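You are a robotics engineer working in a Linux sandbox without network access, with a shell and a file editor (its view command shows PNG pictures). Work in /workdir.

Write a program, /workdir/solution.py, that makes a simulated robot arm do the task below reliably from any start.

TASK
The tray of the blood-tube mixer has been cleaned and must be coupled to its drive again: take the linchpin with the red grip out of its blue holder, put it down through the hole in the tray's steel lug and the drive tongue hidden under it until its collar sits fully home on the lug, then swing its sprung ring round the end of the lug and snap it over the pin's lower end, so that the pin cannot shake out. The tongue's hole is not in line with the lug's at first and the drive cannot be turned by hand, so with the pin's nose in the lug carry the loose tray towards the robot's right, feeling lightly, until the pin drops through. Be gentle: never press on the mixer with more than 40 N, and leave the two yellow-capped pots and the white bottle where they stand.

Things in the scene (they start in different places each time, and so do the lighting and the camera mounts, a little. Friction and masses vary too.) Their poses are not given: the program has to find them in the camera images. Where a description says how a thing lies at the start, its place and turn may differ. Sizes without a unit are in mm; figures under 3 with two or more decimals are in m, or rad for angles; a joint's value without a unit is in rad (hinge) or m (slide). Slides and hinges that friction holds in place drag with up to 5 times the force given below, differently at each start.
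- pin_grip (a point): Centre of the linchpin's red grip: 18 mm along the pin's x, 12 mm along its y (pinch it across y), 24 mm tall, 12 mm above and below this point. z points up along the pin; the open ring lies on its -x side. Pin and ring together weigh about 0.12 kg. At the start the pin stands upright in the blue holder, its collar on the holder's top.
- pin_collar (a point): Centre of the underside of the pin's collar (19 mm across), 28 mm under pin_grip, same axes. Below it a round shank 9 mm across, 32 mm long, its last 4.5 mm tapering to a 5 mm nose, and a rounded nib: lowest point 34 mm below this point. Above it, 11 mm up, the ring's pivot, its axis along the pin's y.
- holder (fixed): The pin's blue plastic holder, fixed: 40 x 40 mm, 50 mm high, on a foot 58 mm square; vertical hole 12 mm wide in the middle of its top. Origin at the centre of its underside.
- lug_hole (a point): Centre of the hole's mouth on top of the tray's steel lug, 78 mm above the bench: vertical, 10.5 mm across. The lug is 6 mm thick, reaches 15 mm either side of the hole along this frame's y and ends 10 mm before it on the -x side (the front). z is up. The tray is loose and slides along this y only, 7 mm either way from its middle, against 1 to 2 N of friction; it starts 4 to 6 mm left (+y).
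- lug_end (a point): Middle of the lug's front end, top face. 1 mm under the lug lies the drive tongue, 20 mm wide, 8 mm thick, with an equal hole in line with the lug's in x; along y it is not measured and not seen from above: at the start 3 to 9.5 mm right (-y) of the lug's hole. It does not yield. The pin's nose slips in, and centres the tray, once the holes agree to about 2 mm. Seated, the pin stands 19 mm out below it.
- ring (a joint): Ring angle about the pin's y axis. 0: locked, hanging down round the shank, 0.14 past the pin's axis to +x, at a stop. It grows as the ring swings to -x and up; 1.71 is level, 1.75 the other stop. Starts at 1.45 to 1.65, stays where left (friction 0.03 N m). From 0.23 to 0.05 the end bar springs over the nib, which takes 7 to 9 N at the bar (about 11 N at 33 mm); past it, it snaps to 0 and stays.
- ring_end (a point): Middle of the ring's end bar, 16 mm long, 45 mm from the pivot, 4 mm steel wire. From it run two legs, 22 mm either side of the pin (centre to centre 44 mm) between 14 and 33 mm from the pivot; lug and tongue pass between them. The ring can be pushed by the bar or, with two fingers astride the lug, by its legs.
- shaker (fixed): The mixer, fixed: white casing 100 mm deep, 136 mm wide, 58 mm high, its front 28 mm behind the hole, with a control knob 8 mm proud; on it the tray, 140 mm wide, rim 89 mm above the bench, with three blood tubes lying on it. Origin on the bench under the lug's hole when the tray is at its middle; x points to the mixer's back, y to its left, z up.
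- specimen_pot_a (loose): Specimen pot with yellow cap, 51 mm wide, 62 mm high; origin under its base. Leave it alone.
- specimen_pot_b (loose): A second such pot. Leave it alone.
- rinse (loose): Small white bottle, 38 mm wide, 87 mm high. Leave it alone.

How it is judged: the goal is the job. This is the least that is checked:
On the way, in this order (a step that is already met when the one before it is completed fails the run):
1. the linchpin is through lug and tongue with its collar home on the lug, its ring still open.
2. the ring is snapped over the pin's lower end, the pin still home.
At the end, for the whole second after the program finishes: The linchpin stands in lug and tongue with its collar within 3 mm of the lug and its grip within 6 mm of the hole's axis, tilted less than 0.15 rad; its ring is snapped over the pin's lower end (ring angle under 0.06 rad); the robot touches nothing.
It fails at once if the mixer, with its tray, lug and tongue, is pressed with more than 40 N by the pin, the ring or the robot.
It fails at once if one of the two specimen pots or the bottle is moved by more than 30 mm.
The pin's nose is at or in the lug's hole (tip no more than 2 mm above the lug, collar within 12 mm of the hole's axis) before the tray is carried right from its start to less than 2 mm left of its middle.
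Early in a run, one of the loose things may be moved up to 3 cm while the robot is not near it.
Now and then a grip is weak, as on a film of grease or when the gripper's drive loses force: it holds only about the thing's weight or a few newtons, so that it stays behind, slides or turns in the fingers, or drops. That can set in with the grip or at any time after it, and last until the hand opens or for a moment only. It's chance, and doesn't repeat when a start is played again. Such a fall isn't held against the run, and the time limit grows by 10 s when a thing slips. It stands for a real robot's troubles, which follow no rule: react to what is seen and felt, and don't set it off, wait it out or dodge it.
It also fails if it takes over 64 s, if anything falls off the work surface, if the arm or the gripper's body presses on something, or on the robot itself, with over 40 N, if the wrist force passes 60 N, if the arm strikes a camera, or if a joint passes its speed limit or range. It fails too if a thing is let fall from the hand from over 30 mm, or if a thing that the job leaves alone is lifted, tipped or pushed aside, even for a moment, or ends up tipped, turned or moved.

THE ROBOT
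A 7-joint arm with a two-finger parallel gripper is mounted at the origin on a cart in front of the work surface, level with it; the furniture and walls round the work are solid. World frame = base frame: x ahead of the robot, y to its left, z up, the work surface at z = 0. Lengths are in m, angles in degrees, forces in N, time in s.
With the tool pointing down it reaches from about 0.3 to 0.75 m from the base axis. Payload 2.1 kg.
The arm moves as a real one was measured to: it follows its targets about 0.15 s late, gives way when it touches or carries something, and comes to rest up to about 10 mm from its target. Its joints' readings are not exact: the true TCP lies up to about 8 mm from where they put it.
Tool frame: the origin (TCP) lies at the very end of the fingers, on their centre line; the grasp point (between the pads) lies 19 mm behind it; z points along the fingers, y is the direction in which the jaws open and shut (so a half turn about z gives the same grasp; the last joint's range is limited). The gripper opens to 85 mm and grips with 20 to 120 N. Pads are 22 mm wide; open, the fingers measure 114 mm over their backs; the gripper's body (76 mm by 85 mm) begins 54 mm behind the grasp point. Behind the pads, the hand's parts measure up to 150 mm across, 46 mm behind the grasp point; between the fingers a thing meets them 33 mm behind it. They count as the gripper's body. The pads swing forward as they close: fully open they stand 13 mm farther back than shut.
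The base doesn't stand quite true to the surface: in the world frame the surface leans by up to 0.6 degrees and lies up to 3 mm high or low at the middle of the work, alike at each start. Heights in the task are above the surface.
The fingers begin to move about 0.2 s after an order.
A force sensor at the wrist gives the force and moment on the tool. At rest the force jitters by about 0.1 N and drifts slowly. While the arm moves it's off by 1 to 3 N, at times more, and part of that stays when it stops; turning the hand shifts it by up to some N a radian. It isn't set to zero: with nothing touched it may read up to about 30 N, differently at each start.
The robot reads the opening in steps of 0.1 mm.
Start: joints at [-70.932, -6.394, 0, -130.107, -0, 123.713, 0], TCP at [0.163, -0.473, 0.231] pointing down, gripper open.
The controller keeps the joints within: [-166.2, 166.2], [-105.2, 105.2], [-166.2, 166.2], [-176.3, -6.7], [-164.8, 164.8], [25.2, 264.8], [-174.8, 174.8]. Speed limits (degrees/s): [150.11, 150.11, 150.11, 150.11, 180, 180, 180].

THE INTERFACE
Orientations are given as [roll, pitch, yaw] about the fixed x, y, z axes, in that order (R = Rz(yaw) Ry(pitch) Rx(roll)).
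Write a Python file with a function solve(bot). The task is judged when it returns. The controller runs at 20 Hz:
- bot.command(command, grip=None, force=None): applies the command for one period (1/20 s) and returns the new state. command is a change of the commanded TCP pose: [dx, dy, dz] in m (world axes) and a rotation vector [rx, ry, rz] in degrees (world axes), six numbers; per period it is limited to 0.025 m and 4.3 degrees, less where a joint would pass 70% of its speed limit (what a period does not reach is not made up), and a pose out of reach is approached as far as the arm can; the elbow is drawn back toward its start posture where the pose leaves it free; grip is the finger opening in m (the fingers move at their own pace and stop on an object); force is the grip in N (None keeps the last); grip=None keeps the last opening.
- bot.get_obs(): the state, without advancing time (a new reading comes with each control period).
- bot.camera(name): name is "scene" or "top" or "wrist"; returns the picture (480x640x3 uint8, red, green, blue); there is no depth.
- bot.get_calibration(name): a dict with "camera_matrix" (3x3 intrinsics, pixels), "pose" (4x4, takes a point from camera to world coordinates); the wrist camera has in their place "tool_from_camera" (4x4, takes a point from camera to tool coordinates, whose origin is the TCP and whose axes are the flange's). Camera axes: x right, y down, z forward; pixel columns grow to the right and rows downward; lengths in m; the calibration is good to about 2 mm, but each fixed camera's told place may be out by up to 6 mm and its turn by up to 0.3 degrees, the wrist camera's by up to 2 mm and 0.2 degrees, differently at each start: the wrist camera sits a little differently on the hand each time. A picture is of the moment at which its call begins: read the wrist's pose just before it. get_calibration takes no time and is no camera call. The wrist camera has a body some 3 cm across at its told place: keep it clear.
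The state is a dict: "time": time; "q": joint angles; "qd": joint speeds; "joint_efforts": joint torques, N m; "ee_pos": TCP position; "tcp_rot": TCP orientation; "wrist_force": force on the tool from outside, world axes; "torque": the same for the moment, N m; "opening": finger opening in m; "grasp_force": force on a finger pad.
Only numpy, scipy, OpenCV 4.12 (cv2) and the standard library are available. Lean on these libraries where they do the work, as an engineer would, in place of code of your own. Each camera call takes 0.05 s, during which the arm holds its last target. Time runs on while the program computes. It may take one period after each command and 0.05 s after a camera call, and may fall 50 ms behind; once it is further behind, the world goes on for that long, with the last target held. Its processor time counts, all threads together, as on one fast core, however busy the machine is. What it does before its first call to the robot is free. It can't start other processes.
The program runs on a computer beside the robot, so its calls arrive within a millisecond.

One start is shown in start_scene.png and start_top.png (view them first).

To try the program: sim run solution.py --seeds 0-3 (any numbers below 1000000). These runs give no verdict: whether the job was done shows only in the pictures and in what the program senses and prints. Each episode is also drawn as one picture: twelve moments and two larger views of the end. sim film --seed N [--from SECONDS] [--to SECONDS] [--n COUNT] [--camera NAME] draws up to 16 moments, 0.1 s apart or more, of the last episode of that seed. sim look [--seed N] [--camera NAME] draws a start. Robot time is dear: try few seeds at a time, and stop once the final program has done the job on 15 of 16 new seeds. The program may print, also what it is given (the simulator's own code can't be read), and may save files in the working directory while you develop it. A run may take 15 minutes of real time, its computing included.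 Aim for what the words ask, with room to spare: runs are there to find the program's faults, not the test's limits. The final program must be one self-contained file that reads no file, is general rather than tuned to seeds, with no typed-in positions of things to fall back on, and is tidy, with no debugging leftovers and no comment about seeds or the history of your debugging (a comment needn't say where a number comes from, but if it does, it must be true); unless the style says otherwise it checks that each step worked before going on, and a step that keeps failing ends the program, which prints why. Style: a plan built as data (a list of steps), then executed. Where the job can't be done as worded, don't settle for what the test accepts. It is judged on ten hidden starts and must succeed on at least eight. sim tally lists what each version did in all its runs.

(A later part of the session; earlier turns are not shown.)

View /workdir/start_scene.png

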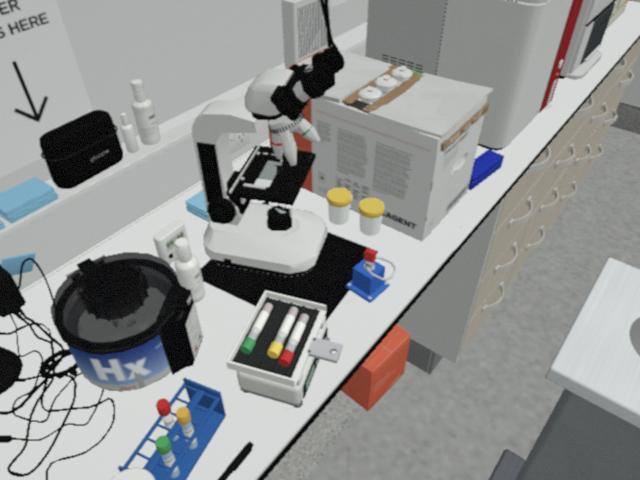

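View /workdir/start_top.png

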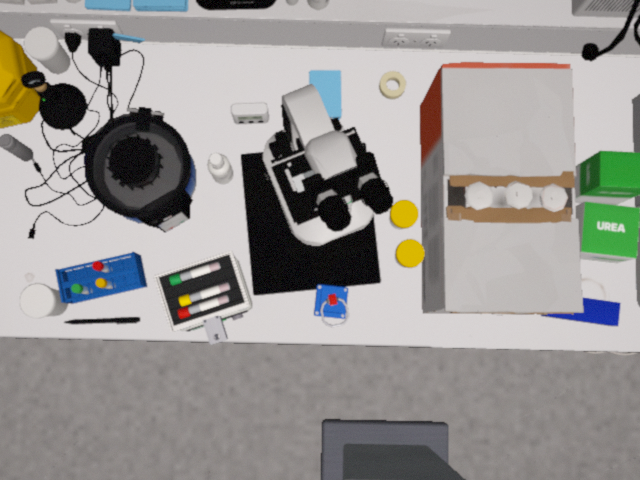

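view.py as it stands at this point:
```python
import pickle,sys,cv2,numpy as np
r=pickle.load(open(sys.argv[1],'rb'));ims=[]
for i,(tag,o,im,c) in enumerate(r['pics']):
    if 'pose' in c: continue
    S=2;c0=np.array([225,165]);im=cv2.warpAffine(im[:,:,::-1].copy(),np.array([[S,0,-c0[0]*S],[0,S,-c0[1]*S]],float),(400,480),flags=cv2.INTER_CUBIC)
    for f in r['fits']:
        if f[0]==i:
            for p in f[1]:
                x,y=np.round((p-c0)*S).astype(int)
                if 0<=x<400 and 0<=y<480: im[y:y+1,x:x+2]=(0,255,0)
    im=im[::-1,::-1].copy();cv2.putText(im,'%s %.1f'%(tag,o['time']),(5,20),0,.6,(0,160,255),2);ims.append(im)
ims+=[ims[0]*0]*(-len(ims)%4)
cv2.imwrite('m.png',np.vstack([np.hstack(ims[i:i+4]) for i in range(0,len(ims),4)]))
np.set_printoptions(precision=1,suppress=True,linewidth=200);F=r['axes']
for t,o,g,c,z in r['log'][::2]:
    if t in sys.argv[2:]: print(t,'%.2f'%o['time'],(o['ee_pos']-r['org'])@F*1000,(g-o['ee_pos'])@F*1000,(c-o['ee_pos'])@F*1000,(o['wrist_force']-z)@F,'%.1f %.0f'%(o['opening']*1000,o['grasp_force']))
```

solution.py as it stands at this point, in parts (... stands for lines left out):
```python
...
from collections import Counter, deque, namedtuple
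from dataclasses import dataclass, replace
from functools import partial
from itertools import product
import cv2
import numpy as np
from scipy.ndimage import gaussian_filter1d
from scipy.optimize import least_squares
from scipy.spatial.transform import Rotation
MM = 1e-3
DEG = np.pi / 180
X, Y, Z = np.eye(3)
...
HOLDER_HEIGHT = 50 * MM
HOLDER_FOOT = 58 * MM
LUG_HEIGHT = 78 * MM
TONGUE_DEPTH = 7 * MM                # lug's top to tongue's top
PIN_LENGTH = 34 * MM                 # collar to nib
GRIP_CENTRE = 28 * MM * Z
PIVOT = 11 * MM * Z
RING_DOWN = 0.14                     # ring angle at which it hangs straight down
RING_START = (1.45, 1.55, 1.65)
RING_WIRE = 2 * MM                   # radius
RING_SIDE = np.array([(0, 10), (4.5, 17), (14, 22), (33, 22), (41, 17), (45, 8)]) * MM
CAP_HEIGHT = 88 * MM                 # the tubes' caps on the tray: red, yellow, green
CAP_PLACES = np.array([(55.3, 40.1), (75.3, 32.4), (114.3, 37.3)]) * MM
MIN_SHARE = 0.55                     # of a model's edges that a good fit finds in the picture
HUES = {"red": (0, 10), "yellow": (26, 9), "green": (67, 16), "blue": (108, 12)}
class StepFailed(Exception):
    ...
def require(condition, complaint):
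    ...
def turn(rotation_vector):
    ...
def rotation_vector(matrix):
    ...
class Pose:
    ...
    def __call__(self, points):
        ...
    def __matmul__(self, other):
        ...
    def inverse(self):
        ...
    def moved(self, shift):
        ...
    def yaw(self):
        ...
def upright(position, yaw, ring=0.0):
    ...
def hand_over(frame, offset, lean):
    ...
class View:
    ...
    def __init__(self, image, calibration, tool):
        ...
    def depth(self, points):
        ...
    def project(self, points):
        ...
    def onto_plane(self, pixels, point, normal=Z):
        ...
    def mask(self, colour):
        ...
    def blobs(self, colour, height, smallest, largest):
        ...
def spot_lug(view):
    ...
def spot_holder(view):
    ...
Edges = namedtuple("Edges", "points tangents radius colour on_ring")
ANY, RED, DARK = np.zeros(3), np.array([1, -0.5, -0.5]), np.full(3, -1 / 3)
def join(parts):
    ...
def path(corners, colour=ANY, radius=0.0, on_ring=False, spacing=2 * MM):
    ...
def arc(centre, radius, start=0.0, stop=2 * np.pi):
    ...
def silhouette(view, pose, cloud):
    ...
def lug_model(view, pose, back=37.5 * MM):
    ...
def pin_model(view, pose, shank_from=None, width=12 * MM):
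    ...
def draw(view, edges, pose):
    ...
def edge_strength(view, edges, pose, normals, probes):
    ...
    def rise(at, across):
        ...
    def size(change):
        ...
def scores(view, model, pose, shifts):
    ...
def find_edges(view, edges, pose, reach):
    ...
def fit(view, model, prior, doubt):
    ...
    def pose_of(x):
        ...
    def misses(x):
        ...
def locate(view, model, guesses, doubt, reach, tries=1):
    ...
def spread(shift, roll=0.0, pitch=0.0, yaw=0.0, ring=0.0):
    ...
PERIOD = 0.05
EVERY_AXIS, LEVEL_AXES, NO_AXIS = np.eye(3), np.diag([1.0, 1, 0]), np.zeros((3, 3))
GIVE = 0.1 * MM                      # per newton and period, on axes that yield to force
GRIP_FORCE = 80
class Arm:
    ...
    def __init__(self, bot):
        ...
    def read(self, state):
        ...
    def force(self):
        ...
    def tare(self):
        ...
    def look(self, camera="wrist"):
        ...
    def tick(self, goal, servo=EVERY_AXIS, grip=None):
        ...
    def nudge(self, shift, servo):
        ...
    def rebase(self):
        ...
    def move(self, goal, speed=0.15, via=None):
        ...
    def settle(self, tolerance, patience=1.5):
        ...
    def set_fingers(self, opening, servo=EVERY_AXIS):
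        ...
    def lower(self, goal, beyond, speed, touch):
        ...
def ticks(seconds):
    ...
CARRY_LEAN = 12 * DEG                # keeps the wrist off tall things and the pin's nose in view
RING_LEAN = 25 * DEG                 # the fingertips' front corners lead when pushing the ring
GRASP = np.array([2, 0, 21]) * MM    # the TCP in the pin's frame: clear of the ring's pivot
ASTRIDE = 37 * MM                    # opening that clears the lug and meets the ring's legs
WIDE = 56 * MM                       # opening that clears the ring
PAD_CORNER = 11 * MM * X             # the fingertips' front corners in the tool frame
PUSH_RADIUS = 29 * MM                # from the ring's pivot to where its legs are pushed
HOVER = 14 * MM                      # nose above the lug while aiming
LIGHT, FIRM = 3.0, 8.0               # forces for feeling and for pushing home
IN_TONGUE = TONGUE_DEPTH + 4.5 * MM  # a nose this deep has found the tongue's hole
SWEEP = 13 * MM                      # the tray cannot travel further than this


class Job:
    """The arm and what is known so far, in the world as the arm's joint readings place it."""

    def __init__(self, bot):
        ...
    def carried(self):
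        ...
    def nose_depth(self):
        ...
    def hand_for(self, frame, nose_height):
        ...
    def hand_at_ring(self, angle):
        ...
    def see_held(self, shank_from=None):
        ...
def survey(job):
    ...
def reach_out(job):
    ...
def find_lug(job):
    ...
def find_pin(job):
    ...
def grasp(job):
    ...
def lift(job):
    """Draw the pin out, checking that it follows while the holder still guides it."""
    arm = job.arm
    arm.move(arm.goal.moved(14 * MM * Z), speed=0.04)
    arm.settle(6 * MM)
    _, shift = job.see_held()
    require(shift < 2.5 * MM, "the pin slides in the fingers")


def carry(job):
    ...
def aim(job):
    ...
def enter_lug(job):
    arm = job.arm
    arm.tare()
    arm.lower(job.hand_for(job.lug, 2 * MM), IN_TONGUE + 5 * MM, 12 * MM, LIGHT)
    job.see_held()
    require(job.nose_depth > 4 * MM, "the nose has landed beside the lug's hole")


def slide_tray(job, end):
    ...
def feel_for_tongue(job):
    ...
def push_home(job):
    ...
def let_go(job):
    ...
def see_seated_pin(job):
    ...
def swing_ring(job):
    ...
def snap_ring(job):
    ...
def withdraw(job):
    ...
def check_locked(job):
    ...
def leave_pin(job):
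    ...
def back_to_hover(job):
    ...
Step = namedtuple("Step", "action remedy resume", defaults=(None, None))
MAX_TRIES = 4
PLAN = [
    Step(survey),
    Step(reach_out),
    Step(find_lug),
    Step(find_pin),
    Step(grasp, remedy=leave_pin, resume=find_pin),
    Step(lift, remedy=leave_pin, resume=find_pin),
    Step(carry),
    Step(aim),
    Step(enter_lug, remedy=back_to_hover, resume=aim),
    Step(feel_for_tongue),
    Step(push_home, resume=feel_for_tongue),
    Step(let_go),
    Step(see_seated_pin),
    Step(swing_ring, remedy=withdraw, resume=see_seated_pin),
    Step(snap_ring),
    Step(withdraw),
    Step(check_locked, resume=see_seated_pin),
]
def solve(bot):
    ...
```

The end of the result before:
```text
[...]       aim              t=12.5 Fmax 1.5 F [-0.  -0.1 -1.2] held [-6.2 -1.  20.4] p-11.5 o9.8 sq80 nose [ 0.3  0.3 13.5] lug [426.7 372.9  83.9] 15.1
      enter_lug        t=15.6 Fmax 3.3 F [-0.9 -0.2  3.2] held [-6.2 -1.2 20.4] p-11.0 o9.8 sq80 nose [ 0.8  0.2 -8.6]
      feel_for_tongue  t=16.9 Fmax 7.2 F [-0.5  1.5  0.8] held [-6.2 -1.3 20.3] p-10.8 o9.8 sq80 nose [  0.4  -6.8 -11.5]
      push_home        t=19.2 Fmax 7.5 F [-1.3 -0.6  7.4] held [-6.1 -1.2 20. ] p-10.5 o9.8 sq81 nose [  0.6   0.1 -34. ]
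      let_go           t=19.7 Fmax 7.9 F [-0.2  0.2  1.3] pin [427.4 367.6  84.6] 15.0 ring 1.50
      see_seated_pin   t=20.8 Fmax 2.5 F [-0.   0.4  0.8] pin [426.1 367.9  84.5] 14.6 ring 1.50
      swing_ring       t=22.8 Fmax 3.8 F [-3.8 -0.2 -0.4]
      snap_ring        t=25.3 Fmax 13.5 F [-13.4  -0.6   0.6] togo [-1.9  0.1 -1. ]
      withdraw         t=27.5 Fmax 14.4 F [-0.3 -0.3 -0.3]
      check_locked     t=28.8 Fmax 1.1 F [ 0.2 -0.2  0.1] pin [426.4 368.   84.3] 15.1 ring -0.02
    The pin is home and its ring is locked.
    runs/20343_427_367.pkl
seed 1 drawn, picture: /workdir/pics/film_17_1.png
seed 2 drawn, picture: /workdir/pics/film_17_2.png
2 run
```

```bash
cd /workdir; python3 view.py runs/20340*.pkl grasp lift aim enter_lug feel_for_tongue snap_ring withdraw
```

View /workdir/m.png

View /workdir/pics/film_17_1.png

```text
grasp 7.22 [ -46.7 -158.4   22.1] [ 3.2 -0.5 -1.6] [ 8.3  0.1 -1.5] [-0.1 -0.  -0.2] 37.0 0
grasp 7.32 [ -46.6 -158.5   21.7] [ 3.   0.1 -3.6] [ 9.2  0.6 -4.1] [-0.4 -0.2  0.2] 37.0 0
grasp 7.42 [ -46.1 -158.4   19.9] [ 2.5 -0.  -4.3] [ 9.6  0.4 -5. ] [-0.2 -0.2  0.1] 37.0 0
grasp 7.52 [ -45.7 -158.3   16.6] [ 2.2 -0.1 -3.6] [ 9.9  0.4 -5. ] [-0.2 -0.   0.3] 37.0 0
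grasp 7.62 [ -45.2 -158.3   12.9] [ 1.6 -0.1 -2.4] [ 9.9  0.3 -4. ] [-0.3 -0.  -0.4] 37.0 0
grasp 7.72 [ -44.5 -158.3    9.7] [ 0.9 -0.1 -1.7] [ 9.6  0.3 -3. ] [ 0.1 -0.2  0.1] 37.0 0
grasp 7.82 [ -43.8 -158.4    7.3] [ 0.3  0.  -1.8] [ 9.   0.4 -2.7] [-0.2  0.1  0.5] 37.0 0
grasp 7.92 [ -43.5 -158.5    5.4] [-0.1  0.1 -2.3] [ 8.6  0.5 -3. ] [-0.4 -0.1  0.2] 37.0 0
grasp 8.02 [ -43.3 -158.6    3.5] [-0.3  0.2 -3. ] [ 8.3  0.6 -3.7] [0.  0.1 0.4] 37.0 0
grasp 8.12 [ -43.2 -158.5    1.2] [-0.4  0.1 -3.2] [ 8.   0.6 -4.2] [ 0.1 -0.   0.3] 37.0 0
grasp 8.22 [ -43.2 -158.6   -1.5] [-0.4  0.2 -2.9] [ 7.9  0.7 -4.2] [ 0.2  0.2 -0.3] 37.0 0
grasp 8.32 [ -43.1 -158.6   -4.4] [-0.5  0.2 -2.5] [ 7.7  0.7 -3.9] [-0.3 -0.1  0. ] 37.0 0
grasp 8.42 [ -43.1 -158.5   -7.2] [-0.5  0.1 -1. ] [ 7.5  0.8 -2.3] [ 0.  -0.1  0.2] 37.0 0
grasp 8.52 [ -42.9 -158.5   -9. ] [-0.6  0.1  0.8] [ 7.2  0.8 -0.4] [-0.2  0.1 -0.1] 37.0 0
grasp 8.62 [ -42.7 -158.5   -9.1] [-0.9  0.1  0.9] [6.7 0.8 0.1] [0.1 0.  0.1] 37.0 0
grasp 8.72 [ -42.4 -158.5   -9. ] [-1.1  0.1  0.8] [ 6.7  0.8 -0.3] [-0.1 -0.  -0.1] 37.0 0
grasp 8.82 [ -42.3 -158.7   -9. ] [-1.2  0.3  0.8] [ 6.6  0.9 -0.3] [-0.1 -0.1 -0. ] 31.1 0
grasp 8.92 [ -42.3 -158.8   -9. ] [-1.3  0.4  0.7] [ 6.5  1.  -0.3] [-0.2  0.1  0. ] 16.2 0
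grasp 9.02 [ -41.7 -158.9   -8.6] [-1.8  0.5  0.4] [ 6.   1.1 -0.7] [-0.7 -0.1 -1. ] 9.8 80
lift 9.17 [ -41.8 -158.9   -8.7] [0.1 0.  0.6] [ 6.   1.2 -0.1] [-0.2  0.   0.1] 9.8 80
lift 9.27 [ -41.7 -158.9   -8.6] [-0.   0.   4.3] [6.  1.2 3.6] [-0.1  0.  -0.7] 9.8 80
lift 9.37 [ -41. -159.   -8.] [-0.8  0.1  9.1] [4.6 1.2 8.7] [-0.5 -0.2 -1.4] 9.8 80
lift 9.47 [ -40.  -158.9   -7.1] [-1.7  0.  12. ] [ 2.4  0.9 12.4] [-4.2  1.3 -2.1] 9.8 80
lift 9.57 [ -40.  -158.6   -5.9] [-1.7 -0.3 11.3] [ 1.4  0.5 12.2] [-3.7  1.3 -1.9] 9.8 80
lift 9.67 [ -40.1 -158.7   -4. ] [-1.7 -0.2  9.4] [ 1.   0.5 11.2] [-3.6  1.1 -2. ] 9.8 80
lift 9.77 [ -40.1 -158.8   -2.3] [-1.6 -0.1  7.7] [ 0.6  0.5 10.4] [-3.4  1.2 -1.6] 9.8 80
lift 9.87 [ -40.2 -158.9   -1.1] [-1.5 -0.   6.4] [ 0.2  0.5 10.1] [-3.1  1.  -1.8] 9.8 80
lift 9.97 [ -40.2 -158.9   -0.1] [-1.5 -0.   5.5] [-0.2  0.6 10. ] [-3.1  1.1 -2.1] 9.8 80
aim 12.07 [-0.5  0.9 66. ] [4.  4.5 0.3] [5.2 5.9 1. ] [ 0.2  0.8 -1.7] 9.8 80
aim 12.17 [-0.3  1.6 65.8] [3.8 3.8 0.5] [5.9 5.7 1.5] [ 0.   0.9 -1.6] 9.8 80
aim 12.27 [ 0.6  2.2 66.6] [ 2.9  3.2 -0.4] [5.9 5.7 0.7] [ 0.1  0.8 -1.3] 9.8 80
aim 12.37 [ 1.3  2.8 67.2] [ 2.2  2.6 -0.9] [ 5.7  5.8 -0.1] [-0.2  0.5 -1.2] 9.8 80
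enter_lug 12.59 [ 1.9  3.6 66.3] [ 1.2  1.7 -0.6] [ 5.3  5.6 -0.2] [0.4 0.2 0.3] 9.8 80
enter_lug 12.69 [ 1.6  4.  65.6] [ 1.5  1.3 -1.1] [ 6.   5.6 -0.5] [-0.1  0.2  0.5] 9.8 80
enter_lug 12.79 [ 1.2  4.7 64.8] [ 1.9  0.6 -1.5] [ 6.8  5.2 -0.7] [-0.2  0.2  0.2] 9.8 80
enter_lug 12.89 [ 0.9  5.  63.7] [ 2.1  0.3 -1.6] [ 7.7  4.9 -1. ] [0.1 0.1 0.1] 9.8 80
enter_lug 12.99 [ 1.4  4.9 62.4] [ 1.7  0.3 -0.9] [ 7.9  4.9 -0.5] [ 0.1 -0.2  0.2] 9.8 80
enter_lug 13.09 [ 2.2  4.7 61.2] [ 0.9  0.5 -0.9] [ 7.5  5.2 -0.6] [0.3 0.4 0.1] 9.8 80
enter_lug 13.19 [ 3.   4.9 60.1] [ 0.1  0.4 -1. ] [ 6.9  5.3 -0.5] [-0.   0.2  0.2] 9.8 80
enter_lug 13.29 [ 3.5  5.2 59. ] [-0.4  0.  -1.1] [ 6.2  5.  -0.6] [0.2 0.2 0.1] 9.8 80
enter_lug 13.39 [ 4.   5.7 58. ] [-0.9 -0.4 -1.3] [ 5.5  4.5 -0.8] [ 0.1  0.3 -0. ] 9.8 80
enter_lug 13.49 [ 4.2  5.8 56.9] [-1.1 -0.5 -1.4] [ 4.9  4.2 -1. ] [-0.1  0.2  0.2] 9.8 80
enter_lug 13.59 [ 4.1  5.6 55.5] [-1.  -0.3 -1.3] [ 4.6  4.2 -0.9] [-0.1 -0.   0. ] 9.8 80
enter_lug 13.69 [ 3.7  5.3 54.1] [-0.6 -0.1 -1. ] [ 4.7  4.4 -0.7] [ 0.1 -0.1 -0.1] 9.8 80
enter_lug 13.79 [ 3.3  5.3 52.9] [-0.2 -0.  -1. ] [ 5.   4.5 -0.6] [ 0.2 -0.  -0.1] 9.8 80
enter_lug 13.89 [ 3.1  5.3 51.9] [-0.1 -0.1 -1.2] [ 5.2  4.5 -0.7] [ 0.  -0.1 -0.1] 9.8 80
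enter_lug 13.99 [ 3.1  5.4 50.9] [-0.  -0.1 -1.4] [ 5.3  4.4 -0.9] [0.2 0.1 0.1] 9.8 80
enter_lug 14.09 [ 3.1  5.4 49.8] [ 0.  -0.1 -1.5] [ 5.3  4.3 -1.1] [0.1 0.1 0.2] 9.8 80
enter_lug 14.19 [ 3.1  5.3 48.4] [ 0.  -0.  -1.3] [ 5.3  4.4 -1.1] [ 0.2 -0.2  0.6] 9.8 80
enter_lug 14.29 [ 3.1  5.3 47. ] [ 0.  -0.  -1.1] [ 5.3  4.4 -0.9] [0.1 0.3 0.3] 9.8 80
enter_lug 14.39 [ 3.1  5.3 45.8] [-0.  -0.  -1.1] [ 5.3  4.4 -0.8] [-0.   0.1  0.2] 9.8 80
enter_lug 14.49 [ 3.5  5.4 45.1] [-0.4 -0.2 -1.6] [ 4.9  4.3 -1.3] [-0.   0.3  1. ] 9.8 80
enter_lug 14.59 [ 3.7  5.4 45.1] [-0.6 -0.1 -2.8] [ 4.5  4.2 -2.7] [-0.3  0.1  2.2] 9.8 80
feel_for_tongue 14.74 [ 3.8  5.5 44.9] [-0.7 -0.2 -3.8] [ 4.1  4.1 -4.4] [-1.1 -0.1  5.1] 9.8 81
feel_for_tongue 14.84 [ 3.9  5.4 44.9] [-1.  -0.6 -3.6] [ 4.1  3.6 -3.7] [-1.3  0.1  5.3] 9.8 81
feel_for_tongue 14.94 [ 3.9  5.4 44.9] [-1.2 -0.9 -3.1] [ 3.8  3.3 -3.2] [-1.4  0.4  5.3] 9.8 81
feel_for_tongue 15.04 [ 3.9  5.3 44.9] [-1.5 -1.3 -2.5] [ 3.5  2.7 -2.6] [-1.3  0.5  5.5] 9.8 81
feel_for_tongue 15.14 [ 3.9  5.2 44.9] [-1.8 -1.6 -1.9] [ 3.3  2.  -2. ] [-1.5  0.8  5.6] 9.8 81
feel_for_tongue 15.24 [ 3.9  5.1 44.9] [-2.1 -1.8 -1.3] [ 3.   1.3 -1.4] [-1.4  1.2  5.7] 9.8 81
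feel_for_tongue 15.34 [ 4.   4.9 44.9] [-2.4 -2.1 -0.6] [ 2.6  0.6 -0.7] [-1.5  1.5  5.6] 9.8 81
feel_for_tongue 15.44 [ 4.   4.8 44.9] [-2.7 -2.3  0.1] [ 2.3 -0.2 -0.1] [-1.6  1.9  6. ] 9.8 81
feel_for_tongue 15.54 [ 4.   4.6 44.9] [-3.1 -2.5  0.7] [ 2.  -1.   0.6] [-1.8  2.3  5.5] 9.8 81
feel_for_tongue 15.64 [ 4.1  4.1 44.9] [-3.5 -2.5  1.4] [ 1.5 -1.6  1.3] [-2.3  2.2  4.9] 9.8 81
feel_for_tongue 15.74 [ 4.3  3.2 44.9] [-4.1 -2.   1.8] [ 1.  -1.6  1.7] [-2.7  2.3  4.4] 9.8 81
feel_for_tongue 15.84 [ 4.3  2.2 44.7] [-4.7 -1.4  2.3] [ 0.4 -1.3  2.2] [-2.8  1.9  3.9] 9.8 81
feel_for_tongue 15.94 [ 3.6  0.9 43.8] [-4.5 -0.5  3.4] [ 0.6 -0.6  3.2] [-0.4  1.3  0.2] 9.8 80
feel_for_tongue 16.04 [ 3.1 -0.6 43.1] [-4.2  1.   3.1] [0.9 0.9 3. ] [0.  1.2 0. ] 9.8 80
feel_for_tongue 16.14 [ 3.  -1.2 43. ] [-4.2  1.5  2.2] [0.9 1.8 2.1] [0.2 1.2 0.2] 9.8 80
feel_for_tongue 16.24 [ 2.6 -1.  42.7] [-3.8  1.3  1.6] [1.3 1.9 1.5] [0.8 1.2 0.2] 9.8 80
feel_for_tongue 16.34 [ 2.4 -0.7 42.5] [-3.4  1.   0.8] [1.6 1.9 0.7] [0.9 0.8 0.3] 9.8 80
feel_for_tongue 16.44 [ 2.4 -0.7 42.2] [-3.2  1.   0.1] [1.9 2.  0. ] [1.1 0.9 0.3] 9.8 80
feel_for_tongue 16.54 [ 2.3 -0.7 41.9] [-2.9  0.9 -0.6] [ 2.2  2.2 -0.7] [1.  0.8 0.3] 9.8 80
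snap_ring 22.35 [-26.7   1.9 -20.5] [ 3.5  0.  -0.1] [14.8  5.4 -0.3] [-3.5 -0.4 -0.1] 37.0 1
snap_ring 22.45 [-24.5   1.8 -22. ] [2.5 0.  1.3] [13.6  5.3  1.6] [-3.  -0.6 -0.7] 37.0 1
snap_ring 22.55 [-22.9   1.9 -22.8] [ 2.1 -0.1  2. ] [13.2  5.1  2.7] [-3.2 -0.7 -1.1] 37.0 1
snap_ring 22.65 [-22.    1.9 -22.9] [ 2.4 -0.2  2.1] [13.5  5.   3.6] [-3.6 -0.7 -1.2] 37.0 1
snap_ring 22.75 [-21.1   2.  -22.5] [ 2.7 -0.4  1.7] [13.8  4.8  3.9] [-3.4 -0.7 -1.5] 37.0 1
snap_ring 22.85 [-20.    1.9 -22. ] [ 2.8 -0.5  1.1] [13.9  4.7  3.7] [-3.4 -0.7 -1.6] 37.0 1
snap_ring 22.95 [-19.1   1.7 -21.6] [ 3.1 -0.4  0.6] [14.2  4.8  3.5] [-3.4 -0.5 -1.4] 37.0 1
snap_ring 23.05 [-18.2   1.7 -21.5] [ 3.4 -0.5  0.4] [14.5  4.7  3.3] [-3.6 -0.3 -2. ] 37.0 1
snap_ring 23.15 [-17.1   1.7 -21.4] [ 3.6 -0.6  0.3] [14.6  4.6  3.3] [-3.7 -0.5 -1.8] 37.0 1
snap_ring 23.25 [-15.8   1.8 -21.3] [ 3.4 -0.7  0.1] [14.5  4.5  3.2] [-3.5 -0.5 -1.8] 37.0 2
snap_ring 23.35 [-14.4   1.8 -21.2] [ 3.2 -0.9 -0. ] [14.3  4.3  3.1] [-3.6 -0.4 -1.6] 37.0 2
snap_ring 23.45 [-13.3   1.9 -21.4] [ 3.3 -1.1  0.1] [14.4  4.2  3.2] [-4.7 -0.4 -1.3] 37.0 2
snap_ring 23.55 [-13.1   1.9 -21.7] [ 4.3 -1.1  0.4] [15.4  4.1  3.5] [-5.6 -0.6 -0.6] 37.0 3
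snap_ring 23.65 [-12.8   1.9 -21.8] [ 5.2 -1.3  0.4] [16.3  3.9  3.7] [-6.9 -0.6 -0.7] 37.0 3
snap_ring 23.75 [-12.7   2.  -22. ] [ 6.3 -1.5  0.5] [17.4  3.8  4. ] [-7.4 -0.7 -0.5] 37.0 4
snap_ring 23.85 [-12.5   2.  -22.1] [ 7.3 -1.6  0.5] [18.4  3.6  4.2] [-8.  -0.8 -0.5] 37.0 4
snap_ring 23.95 [-12.3   1.9 -22.1] [ 8.3 -1.7  0.5] [19.4  3.5  4.4] [-8.5 -0.5 -0.4] 37.0 4
snap_ring 24.05 [-12.1   1.9 -22.3] [ 9.3 -1.9  0.7] [20.4  3.4  4.7] [-9.2 -0.5 -0.6] 37.0 5
snap_ring 24.15 [-11.8   1.9 -22.5] [10.2 -1.9  0.8] [21.3  3.3  5.1] [-9.8 -0.5 -0.6] 37.0 5
snap_ring 24.25 [-11.2   1.8 -22.7] [10.9 -2.   1. ] [21.9  3.3  5.5] [-9.7 -0.5 -1. ] 37.0 5
snap_ring 24.35 [ -9.    1.9 -22.2] [ 9.8 -2.2  0.3] [20.9  3.1  5.3] [-4.2 -1.3 -3.2] 37.0 2
snap_ring 24.45 [ -7.    2.  -22.1] [ 9.  -2.4  0.2] [20.1  2.8  5.1] [-9.6 -0.7  0.2] 37.0 5
snap_ring 24.55 [ -6.9   1.9 -22.3] [10.1 -2.3  0.3] [21.2  2.9  5.2] [-11.   -0.3   0.1] 37.0 5
snap_ring 24.65 [ -6.7   1.9 -22.3] [11.1 -2.4  0.3] [22.2  2.9  5.3] [-12.1  -0.2   0.2] 37.0 6
snap_ring 24.75 [ -6.6   1.9 -22.4] [12.3 -2.5  0.3] [23.3  2.8  5.4] [-12.8  -0.3   0.5] 37.0 6
withdraw 24.85 [ -6.6   1.9 -22.4] [13.4 -2.5  0.3] [24.5  2.7  5.5] [-13.7  -0.5   0.9] 37.0 7
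withdraw 24.95 [ -6.5   1.9 -22.5] [10.7 -2.5  0.4] [21.8  2.7  5.5] [-14.2  -0.    1.1] 37.0 7
withdraw 25.05 [ -6.6   1.9 -22.8] [ 8.2 -2.6  0.6] [19.3  2.6  5.7] [-13.2  -0.5   0.9] 37.0 6
withdraw 25.15 [ -6.8   2.  -22.9] [ 5.8 -2.8  0.8] [16.9  2.5  5.9] [-10.9  -1.    0.7] 37.0 5
withdraw 25.25 [ -7.    2.  -22.9] [ 3.4 -3.   0.8] [14.5  2.3  5.9] [-8.8 -0.7  0.3] 37.0 4
withdraw 25.35 [ -7.3   2.  -22.7] [ 1.1 -3.1  0.6] [12.2  2.1  5.7] [-6.8 -0.5 -0.3] 37.0 3
withdraw 25.45 [ -7.7   2.  -22.6] [-1.1 -3.2  0.4] [10.   2.   5.5] [-4.6 -0.4 -1. ] 37.0 2
withdraw 25.55 [ -8.    1.9 -22.3] [-3.4 -3.2  0.2] [7.7 2.  5.3] [-2.5 -0.2 -1.8] 37.0 1
withdraw 25.65 [ -8.2   1.9 -22. ] [-5.8 -3.2 -0.1] [5.3 2.  5. ] [-1.3 -0.1 -1.6] 37.0 1
withdraw 25.75 [ -8.5   1.9 -21.6] [-8.1 -3.3 -0.6] [3.  2.  4.5] [-0.5 -0.2 -1.1] 37.0 0
withdraw 25.85 [ -9.1   1.9 -21.4] [-10.1  -3.3  -0.8] [1.  1.9 4.3] [ 0.1 -0.3  0. ] 37.0 0
withdraw 25.95 [ -9.8   1.9 -21.3] [-12.   -3.4  -0.8] [-0.9  1.9  4.3] [ 0.4 -0.2  0.2] 37.0 0
withdraw 26.05 [-11.3   1.9 -21.9] [1.5 0.  0.6] [-0.7  1.9  4.9] [ 0.4 -0.6  0.2] 37.0 0
withdraw 26.15 [-12.3   1.9 -22.5] [ 2.5 -0.   1.2] [1.1 1.8 5.8] [-0.2 -0.2 -0.4] 37.0 0
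withdraw 26.25 [-12.1   1.5 -22.4] [2.3 0.4 1.1] [1.9 2.2 6.2] [ 0.2 -0.6 -0.1] 50.3 0
withdraw 26.35 [-11.8   0.9 -22.3] [2.  1.  0.9] [2.2 3.  6.3] [ 0.1 -0.4 -0.2] 56.0 0
withdraw 26.45 [-11.4   0.4 -22. ] [1.6 1.5 0.7] [2.4 3.9 6.3] [-0.1 -0.2 -0.3] 56.0 0
withdraw 26.55 [-10.7   0.3 -21.4] [-1.2  1.6  0.1] [-0.1  4.6  5.9] [ 0.  -0.4 -0.1] 56.0 0
withdraw 26.65 [-10.6   0.7 -21.2] [-6.8  1.2 -0.1] [-5.5  4.8  5.6] [ 0.2 -0.6  0.2] 56.0 0
withdraw 26.75 [-13.1   2.5 -22.1] [-11.1  -0.6   0.8] [-10.6   2.2   5.3] [ 0.3 -0.   0.2] 56.0 0
withdraw 26.85 [-19.9   3.4 -24.4] [-9.8 -1.5  3.1] [-10.3   0.3   7. ] [-0.4  0.3  0. ] 56.0 0
```

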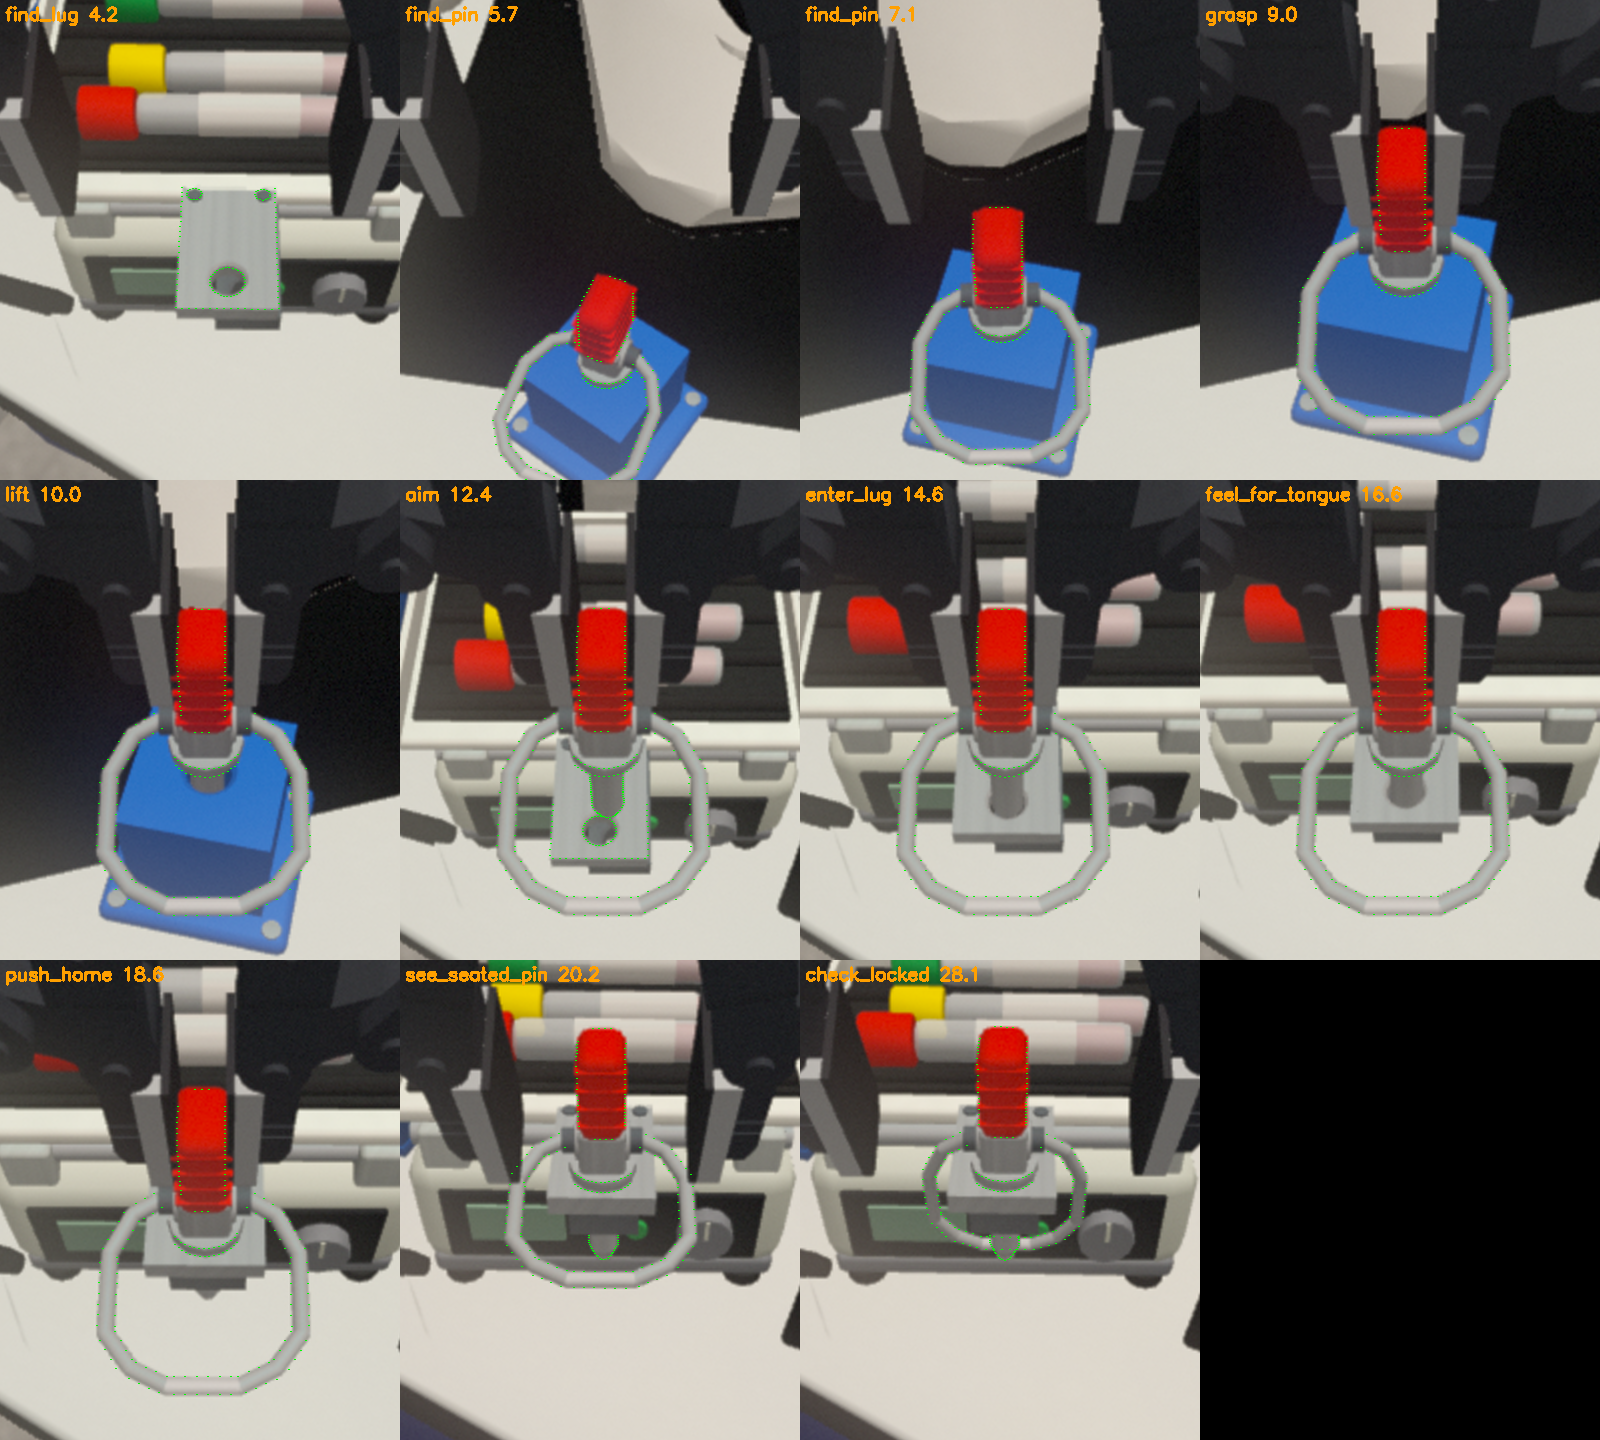

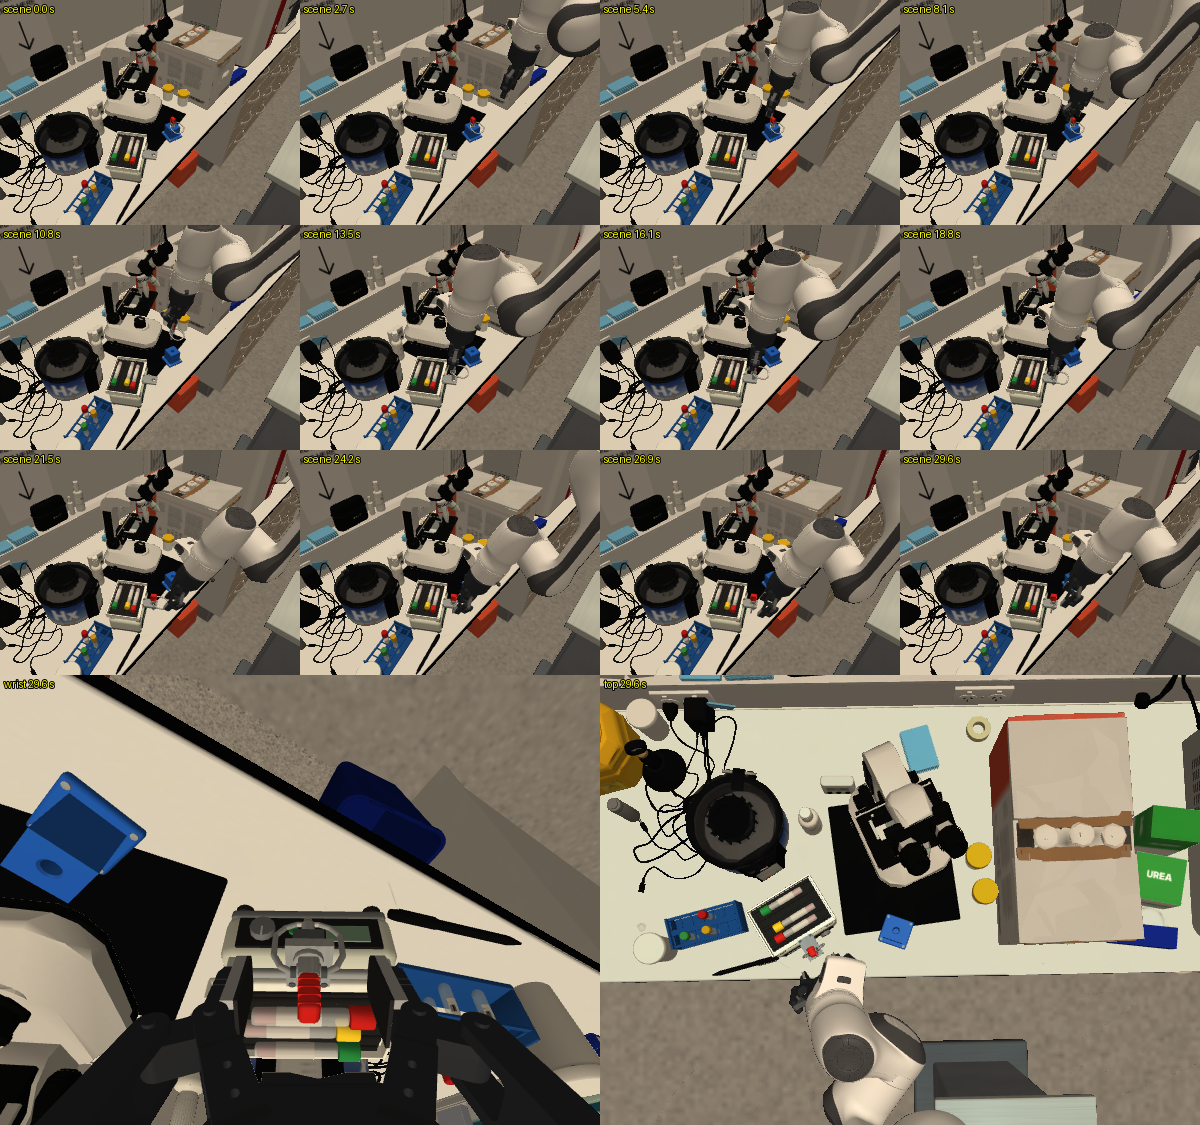

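```bash
cd /workdir; python3 - <<'E'
s=open('part2.py').read()
s=s.replace('''    arm.move(arm.goal.moved(14 * MM * Z), speed=0.04)
    arm.settle(6 * MM)
''','''    start = arm.pose.p[2]
    for _ in ticks(2):
        if arm.pose.p[2] > start + 10 * MM:
            break
        arm.nudge(2 * GIVE * LEVEL_AXES @ arm.force + 1.4 * MM * Z, NO_AXIS)
''')
s=s.replace("IN_TONGUE = TONGUE_DEPTH + 4.5 * MM","IN_TONGUE = TONGUE_DEPTH + 5.5 * MM")
s=s.replace("IN_TONGUE + 5 * MM, 12 * MM, LIGHT)","IN_TONGUE + 5 * MM, 11 * MM, LIGHT - 1)")
open('part2.py','w').write(s)
E
cat part1.py part2.py > solution.py; cat solution.py hook.py > dev.py; sim run dev.py --seeds 3-8 | grep -v -e survey -e reach_out -e drawn
```

```text
seed 3: ran (28.82 s, 0.47 s of it while the program computed)
  peaks (forces smoothed over 0.04 s; joint_speed as a share of its limit): {'wrist_N': 10.95, 'joint_speed': 0.68}
  printed:
      find_lug         t=4.0 Fmax 3.0 F [ 2.2 -1.4  0.2] lug [403.9 325.9  82.7] 24.0
      find_pin         t=6.7 Fmax 3.8 F [ 2.7 -1.   0.2] pin [451.1 140.8  56.7] 3.7 ring 1.56
      grasp            t=8.6 Fmax 1.3 F [-0.2 -0.2  0.2] held [-6.2 -1.  18.9] p-10.8 o10.0 sq80
      lift             t=9.6 Fmax 4.7 F [-2.3 -0.1 -1.7] held [-6.3 -0.9 18.9] p-10.7 o10.0 sq80
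      carry            t=11.6 Fmax 4.0 F [-0.2  0.  -1.5]
      aim              t=11.7 Fmax 1.8 F [-0.1 -0.3 -1.8] held [-6.5 -1.  22.3] p-9.9 o9.6 sq81 nose [-1.  -3.1  9.5] lug [404.1 326.1  83.4] 24.0
      enter_lug        t=13.7 Fmax 6.0 F [-0.7 -0.2  6. ] held [-6.5 -1.  22.3] p-9.8 o9.6 sq82 nose [-0.9  0.1 -8.2]
      feel_for_tongue  t=15.6 Fmax 7.8 F [ 0.6 -0.1  0.3] held [-6.3 -1.1 22.2] p-9.4 o9.6 sq81 nose [ -0.7  -5.7 -12.5]
      push_home        t=17.6 Fmax 8.1 F [-1.2 -0.1  7.2] held [-6.2 -1.  22.4] p-9.1 o9.6 sq82 nose [  0.5   0.1 -34. ]
      let_go           t=18.1 Fmax 8.0 F [ 0.1 -0.2  1.7] pin [405.6 321.3  84.2] 24.6 ring 1.57
      see_seated_pin   t=19.5 Fmax 3.1 F [ 0.  -0.4  1.5] pin [403.8 321.2  83.9] 24.2 ring 1.57
      swing_ring       t=21.5 Fmax 1.8 F [-1.   0.2 -0.1]
      snap_ring        t=24.0 Fmax 15.6 F [-15.5   0.1  -1.1] togo [-3.9 -0.4 -1.8]
      withdraw         t=25.8 Fmax 9.6 F [ 0.1 -0.   0.2]
      check_locked     t=27.5 Fmax 1.4 F [0.2 0.2 0.2] pin [405.  321.7  83.7] 24.1 ring -0.01
    The pin is home and its ring is locked.
    runs/20419_405_321.pkl
seed 4: ran (38.07 s, 0.72 s of it while the program computed)
  peaks (forces smoothed over 0.04 s; joint_speed as a share of its limit): {'wrist_N': 13.92, 'joint_speed': 0.66}
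  printed:
      find_lug         t=4.3 Fmax 8.0 F [-7.4  0.6 -2.5] lug [411.9 383.   81.6] 15.3
      find_pin         t=7.7 Fmax 8.5 F [-6.8  1.3 -2.5] pin [449.  135.3  54.1] 35.8 ring 1.61
      grasp            t=9.5 Fmax 1.2 F [-0.1 -0.6  0.6] held [-6.8 -0.8 19.8] p-10.9 o10.0 sq80
      lift             t=10.4 Fmax 1.7 F [-0.5 -0.3 -1.3] held [-14.5  -1.   26.4] p-8.9 o11.6 sq11
    lift: the pin slides in the fingers
      leave_pin        t=11.2 Fmax 1.3 F [ 0.1 -0.1 -0. ]
      find_pin         t=14.1 Fmax 1.4 F [ 0.3 -0.1  0. ] pin [450.1 135.2  54.2] 36.5 ring 1.62
      grasp            t=17.3 Fmax 1.3 F [-0.  -0.1 -1.3] held [-6.4 -0.9 19.3] p-10.8 o10.0 sq81
      lift             t=18.1 Fmax 3.8 F [-2.  -0.1 -1.9] held [-6.3 -0.9 19.7] p-10.0 o10.0 sq81
      carry            t=20.6 Fmax 2.9 F [-0.4 -0.7 -1.4]
      aim              t=20.8 Fmax 1.4 F [-0.6 -0.5 -1.2] held [-6.5 -0.8 19.6] p-11.4 o10.0 sq81 nose [-1.9 -0.5 13.7] lug [412.2 383.2  82. ] 15.3
      enter_lug        t=23.2 Fmax 3.1 F [-0.8  0.   3. ] held [-6.4 -0.9 19.7] p-11.0 o10.0 sq81 nose [ 0.5  0.1 -8.3]
      feel_for_tongue  t=25.2 Fmax 7.6 F [1.  0.4 0.3] held [-6.2 -0.9 19.8] p-10.7 o10.0 sq81 nose [ -0.4  -6.9 -12.6]
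      push_home        t=27.2 Fmax 7.6 F [-1.7 -0.5  7.4] held [-6.3 -0.9 19.5] p-10.5 o10.0 sq82 nose [  0.5  -0.  -34. ]
      let_go           t=27.7 Fmax 8.4 F [0.  0.2 1.3] pin [413.2 377.   82.8] 15.3 ring 1.61
      see_seated_pin   t=28.8 Fmax 2.6 F [-0.3 -0.   1.2] pin [412.7 377.4  82.4] 14.9 ring 1.64
      swing_ring       t=30.8 Fmax 4.9 F [-4.5  0.  -0.5]
      snap_ring        t=33.2 Fmax 13.4 F [-13.4  -0.4   1.4] togo [-3.2 -0.7 -1.1]
      withdraw         t=35.3 Fmax 14.0 F [-0.5  0.1 -1.1]
      check_locked     t=36.8 Fmax 1.4 F [ 0.1  0.1 -0.2] pin [412.7 377.5  82.4] 13.3 ring -0.01
    The pin is home and its ring is locked.
    runs/20441_413_376.pkl
seed 5: ran (33.29 s, 0.64 s of it while the program computed)
  peaks (forces smoothed over 0.04 s; joint_speed as a share of its limit): {'wrist_N': 10.96, 'joint_speed': 0.48}
  printed:
      find_lug         t=4.8 Fmax 10.3 F [-2.4 -9.7 -1.8] lug [466.1 412.5  83.8] 18.7
      find_pin         t=8.3 Fmax 11.1 F [-2.2 -9.8 -1.9] pin [454.2 117.7  54.8] 26.1 ring 1.59
      grasp            t=10.3 Fmax 3.8 F [-0.2 -0.3 -0.2] held [-6.1 -1.5 19.4] p-10.9 o10.0 sq80
      lift             t=11.4 Fmax 4.7 F [-2.4 -0.1 -2. ] held [-6.2 -1.5 19.6] p-10.9 o10.0 sq80
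      carry            t=14.1 Fmax 3.1 F [-0.3 -0.1 -1.5]
      aim              t=14.2 Fmax 1.3 F [-0.4  0.2 -1.3] held [-6.2 -1.3 19.7] p-11.1 o10.0 sq80 nose [-0.9  0.7 13.5] lug [466.1 412.4  84.4] 18.7
      enter_lug        t=19.5 Fmax 3.7 F [-0.4  0.3  3.7] held [-6.2 -1.5 19.5] p-10.9 o10.0 sq80 nose [-0.1  0.6 -9.2]
      feel_for_tongue  t=20.8 Fmax 3.9 F [ 0.3  0.8 -0.2] held [-6.1 -1.5 19.7] p-10.9 o10.0 sq80 nose [  0.3  -4.9 -13. ]
      push_home        t=22.8 Fmax 9.8 F [-3.  -1.   9.3] held [-6.2 -1.5 19.3] p-10.9 o10.0 sq81 nose [  0.1  -0.  -34. ]
      let_go           t=23.3 Fmax 11.0 F [ 0.1 -0.   1.3] pin [468.4 408.2  84.4] 18.8 ring 1.59
      see_seated_pin   t=24.6 Fmax 2.6 F [-0.2  0.2  0.8] pin [467.2 408.5  83.4] 17.1 ring 1.61
      swing_ring       t=26.6 Fmax 5.6 F [-5.3 -0.1 -0.8]
      snap_ring        t=28.8 Fmax 13.9 F [-13.8  -1.5  -1.3] togo [-4.3  1.8 -2.6]
      withdraw         t=30.7 Fmax 10.8 F [0.4 0.2 0. ]
      check_locked     t=32.0 Fmax 1.2 F [ 0.2 -0.2  0.3] pin [466.3 409.1  83.2] 19.7 ring -0.01
    The pin is home and its ring is locked.
    runs/20421_468_408.pkl
seed 6: ran (29.87 s, 0.53 s of it while the program computed)
  peaks (forces smoothed over 0.04 s; joint_speed as a share of its limit): {'wrist_N': 11.72, 'joint_speed': 0.68}
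  printed:
      find_lug         t=4.2 Fmax 10.8 F [-2.1 10.3  0.9] lug [403.2 360.   84.3] 20.4
      find_pin         t=7.2 Fmax 11.9 F [-2.1 10.2  1. ] pin [450.5 162.5  57.5] 31.5 ring 1.58
      grasp            t=9.2 Fmax 2.4 F [-0.  -0.2  0.3] held [-5.9 -1.5 19.8] p-10.8 o9.8 sq80
      lift             t=10.1 Fmax 4.6 F [-2.4 -0.2 -1.4] held [-6.  -1.4 19.7] p-10.1 o9.8 sq80
      carry            t=12.2 Fmax 3.5 F [ 0.2  0.2 -1.6]
      aim              t=12.3 Fmax 1.6 F [ 0.1  0.2 -1.6] held [-5.9 -1.2 19.9] p-11.2 o9.8 sq80 nose [-2.4  0.7 12.6] lug [403.6 360.1  84.8] 20.4
      enter_lug        t=15.0 Fmax 2.1 F [-0.4 -0.1  2. ] held [-5.8 -1.4 20. ] p-11.0 o9.8 sq80 nose [ 0.8  0.4 -8.4]
      feel_for_tongue  t=16.9 Fmax 7.5 F [0.9 0.1 0.3] held [-5.7 -1.4 20.1] p-10.8 o9.8 sq80 nose [ -0.4  -6.3 -12.6]
      push_home        t=18.9 Fmax 7.5 F [-1.5 -0.5  7.3] held [-5.6 -1.3 20.1] p-9.9 o9.8 sq81 nose [  0.8   0.1 -34. ]
      let_go           t=19.4 Fmax 8.3 F [ 0.2 -0.1  1.5] pin [405.8 355.1  85.1] 20.5 ring 1.62
      see_seated_pin   t=20.7 Fmax 2.9 F [-0.  -0.1  1.3] pin [404.1 354.6  84.9] 19.3 ring 1.58
      swing_ring       t=22.6 Fmax 3.8 F [-3.6 -0.4 -0.3]
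      snap_ring        t=25.0 Fmax 16.2 F [-16.1   0.4  -1.4] togo [-3.5  0.3 -1.9]
      withdraw         t=26.9 Fmax 10.7 F [-0.  -0.3 -0.5]
      check_locked     t=28.6 Fmax 1.1 F [0.3 0.1 0.1] pin [404.4 354.7  84.7] 20.5 ring -0.01
    The pin is home and its ring is locked.
    runs/20418_405_355.pkl
seed 7: ran (31.74 s, 0.49 s of it while the program computed)
  peaks (forces smoothed over 0.04 s; joint_speed as a share of its limit): {'wrist_N': 14.72, 'joint_speed': 0.51}
  printed:
      find_lug         t=4.7 Fmax 7.1 F [-1.1 -6.5  0.8] lug [462.3 405.5  85. ] 17.8
      find_pin         t=7.5 Fmax 7.7 F [-1.2 -6.4  0.8] pin [442.4 201.4  57. ] 13.7 ring 1.48
      grasp            t=9.5 Fmax 0.7 F [-0.6 -0.2  0.4] held [-6.4 -0.3 18.9] p-10.8 o9.8 sq81
      lift             t=10.4 Fmax 4.6 F [-2.8  0.  -2.1] held [-6.2 -0.3 19.3] p-10.1 o9.8 sq81
      carry            t=12.5 Fmax 3.2 F [-0.4 -0.3 -1.6]
      aim              t=12.7 Fmax 1.7 F [-0.1 -0.3 -1.6] held [-6.3 -0.3 19.2] p-11.1 o9.8 sq81 nose [-2.   0.8 13.2] lug [462.5 405.4  85.4] 17.8
      enter_lug        t=17.3 Fmax 4.5 F [-0.9  0.   4.4] held [-6.4 -0.3 19.1] p-11.0 o9.8 sq81 nose [-0.5  0.1 -8.8]
      feel_for_tongue  t=18.7 Fmax 4.3 F [0.9 1.3 0.5] held [-6.3 -0.4 19. ] p-10.7 o9.8 sq81 nose [ -0.3  -4.1 -12.5]
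      push_home        t=20.5 Fmax 9.1 F [-2.6 -0.9  8.7] held [-6.4 -0.3 18.8] p-10.7 o9.8 sq82 nose [  0.2   0.  -34. ]
      let_go           t=21.0 Fmax 10.3 F [-0.1  0.1  1.7] pin [464.  402.2  86.2] 17.9 ring 1.50
      see_seated_pin   t=22.3 Fmax 2.6 F [-0.3  0.2  1.3] pin [462.1 402.9  85.4] 18.1 ring 1.53
      swing_ring       t=24.3 Fmax 5.2 F [-4.6  0.5 -0.3]
      snap_ring        t=26.8 Fmax 13.7 F [-13.7  -0.8   0.4] togo [-3.2  0.  -0.9]
      withdraw         t=28.9 Fmax 14.8 F [ 0.1 -0.2 -0.2]
      check_locked     t=30.4 Fmax 1.0 F [0.1 0.3 0.2] pin [461.7 403.5  85. ] 17.8 ring -0.01
    The pin is home and its ring is locked.
    runs/20470_464_402.pkl
seed 8: ran (32.02 s, 0.32 s of it while the program computed)
  peaks (forces smoothed over 0.04 s; joint_speed as a share of its limit): {'wrist_N': 13.49, 'joint_speed': 0.63}
  printed:
      find_lug         t=4.3 Fmax 7.0 F [ 2.2 -0.1  6.3] lug [417.1 402.7  84.1] 27.3
      find_pin         t=8.0 Fmax 7.9 F [ 1.  -0.5  6.2] pin [443.3 178.7  56.9] -25.5 ring 1.57
      grasp            t=11.3 Fmax 1.3 F [ 0.2  0.2 -1. ] held [-7.1 -0.2 19.2] p-11.1 o9.8 sq80
      lift             t=12.0 Fmax 3.1 F [-1.5 -0.3 -1.7] held [-7.2 -0.1 19.2] p-11.1 o9.8 sq80
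      carry            t=14.4 Fmax 3.2 F [ 1.5  0.  -1.5]
      aim              t=14.9 Fmax 2.3 F [ 1.6 -0.  -1.5] held [-6.8 -0.3 20.4] p-11.6 o9.8 sq80 nose [-2.3 -3.7 12.6] lug [417.3 403.1  84.6] 27.3
      enter_lug        t=17.1 Fmax 3.6 F [-0.8 -0.1  3.5] held [-7.  -0.3 19.9] p-11.4 o9.8 sq81 nose [-0.1 -0.  -8.5]
      feel_for_tongue  t=19.5 Fmax 7.7 F [1.3 0.8 0.7] held [-6.8 -0.3 20. ] p-11.0 o9.8 sq80 nose [ -0.5  -7.7 -12.6]
      push_home        t=21.5 Fmax 7.3 F [-1.3 -0.3  7.2] held [-6.7 -0.3 19.8] p-10.0 o9.8 sq81 nose [  0.9   0.1 -34. ]
      let_go           t=22.0 Fmax 8.0 F [-0.2  0.1  1.5] pin [420.3 397.1  85.2] 27.4 ring 1.60
      see_seated_pin   t=23.1 Fmax 2.2 F [-0.4  0.5  1.4] pin [418.6 397.8  84.7] 28.0 ring 1.59
      swing_ring       t=25.1 Fmax 4.9 F [-4.4 -0.  -0.5]
      snap_ring        t=27.4 Fmax 13.3 F [-13.2  -0.5   1.1] togo [-2.8 -0.3 -1. ]
      withdraw         t=29.4 Fmax 13.6 F [-0.7 -0.4 -0.4]
      check_locked     t=30.7 Fmax 1.0 F [ 0.1 -0.2 -0. ] pin [418.1 397.9  84. ] 27.0 ring -0.01
    The pin is home and its ring is locked.
    runs/20475_420_397.pkl
6 run
```

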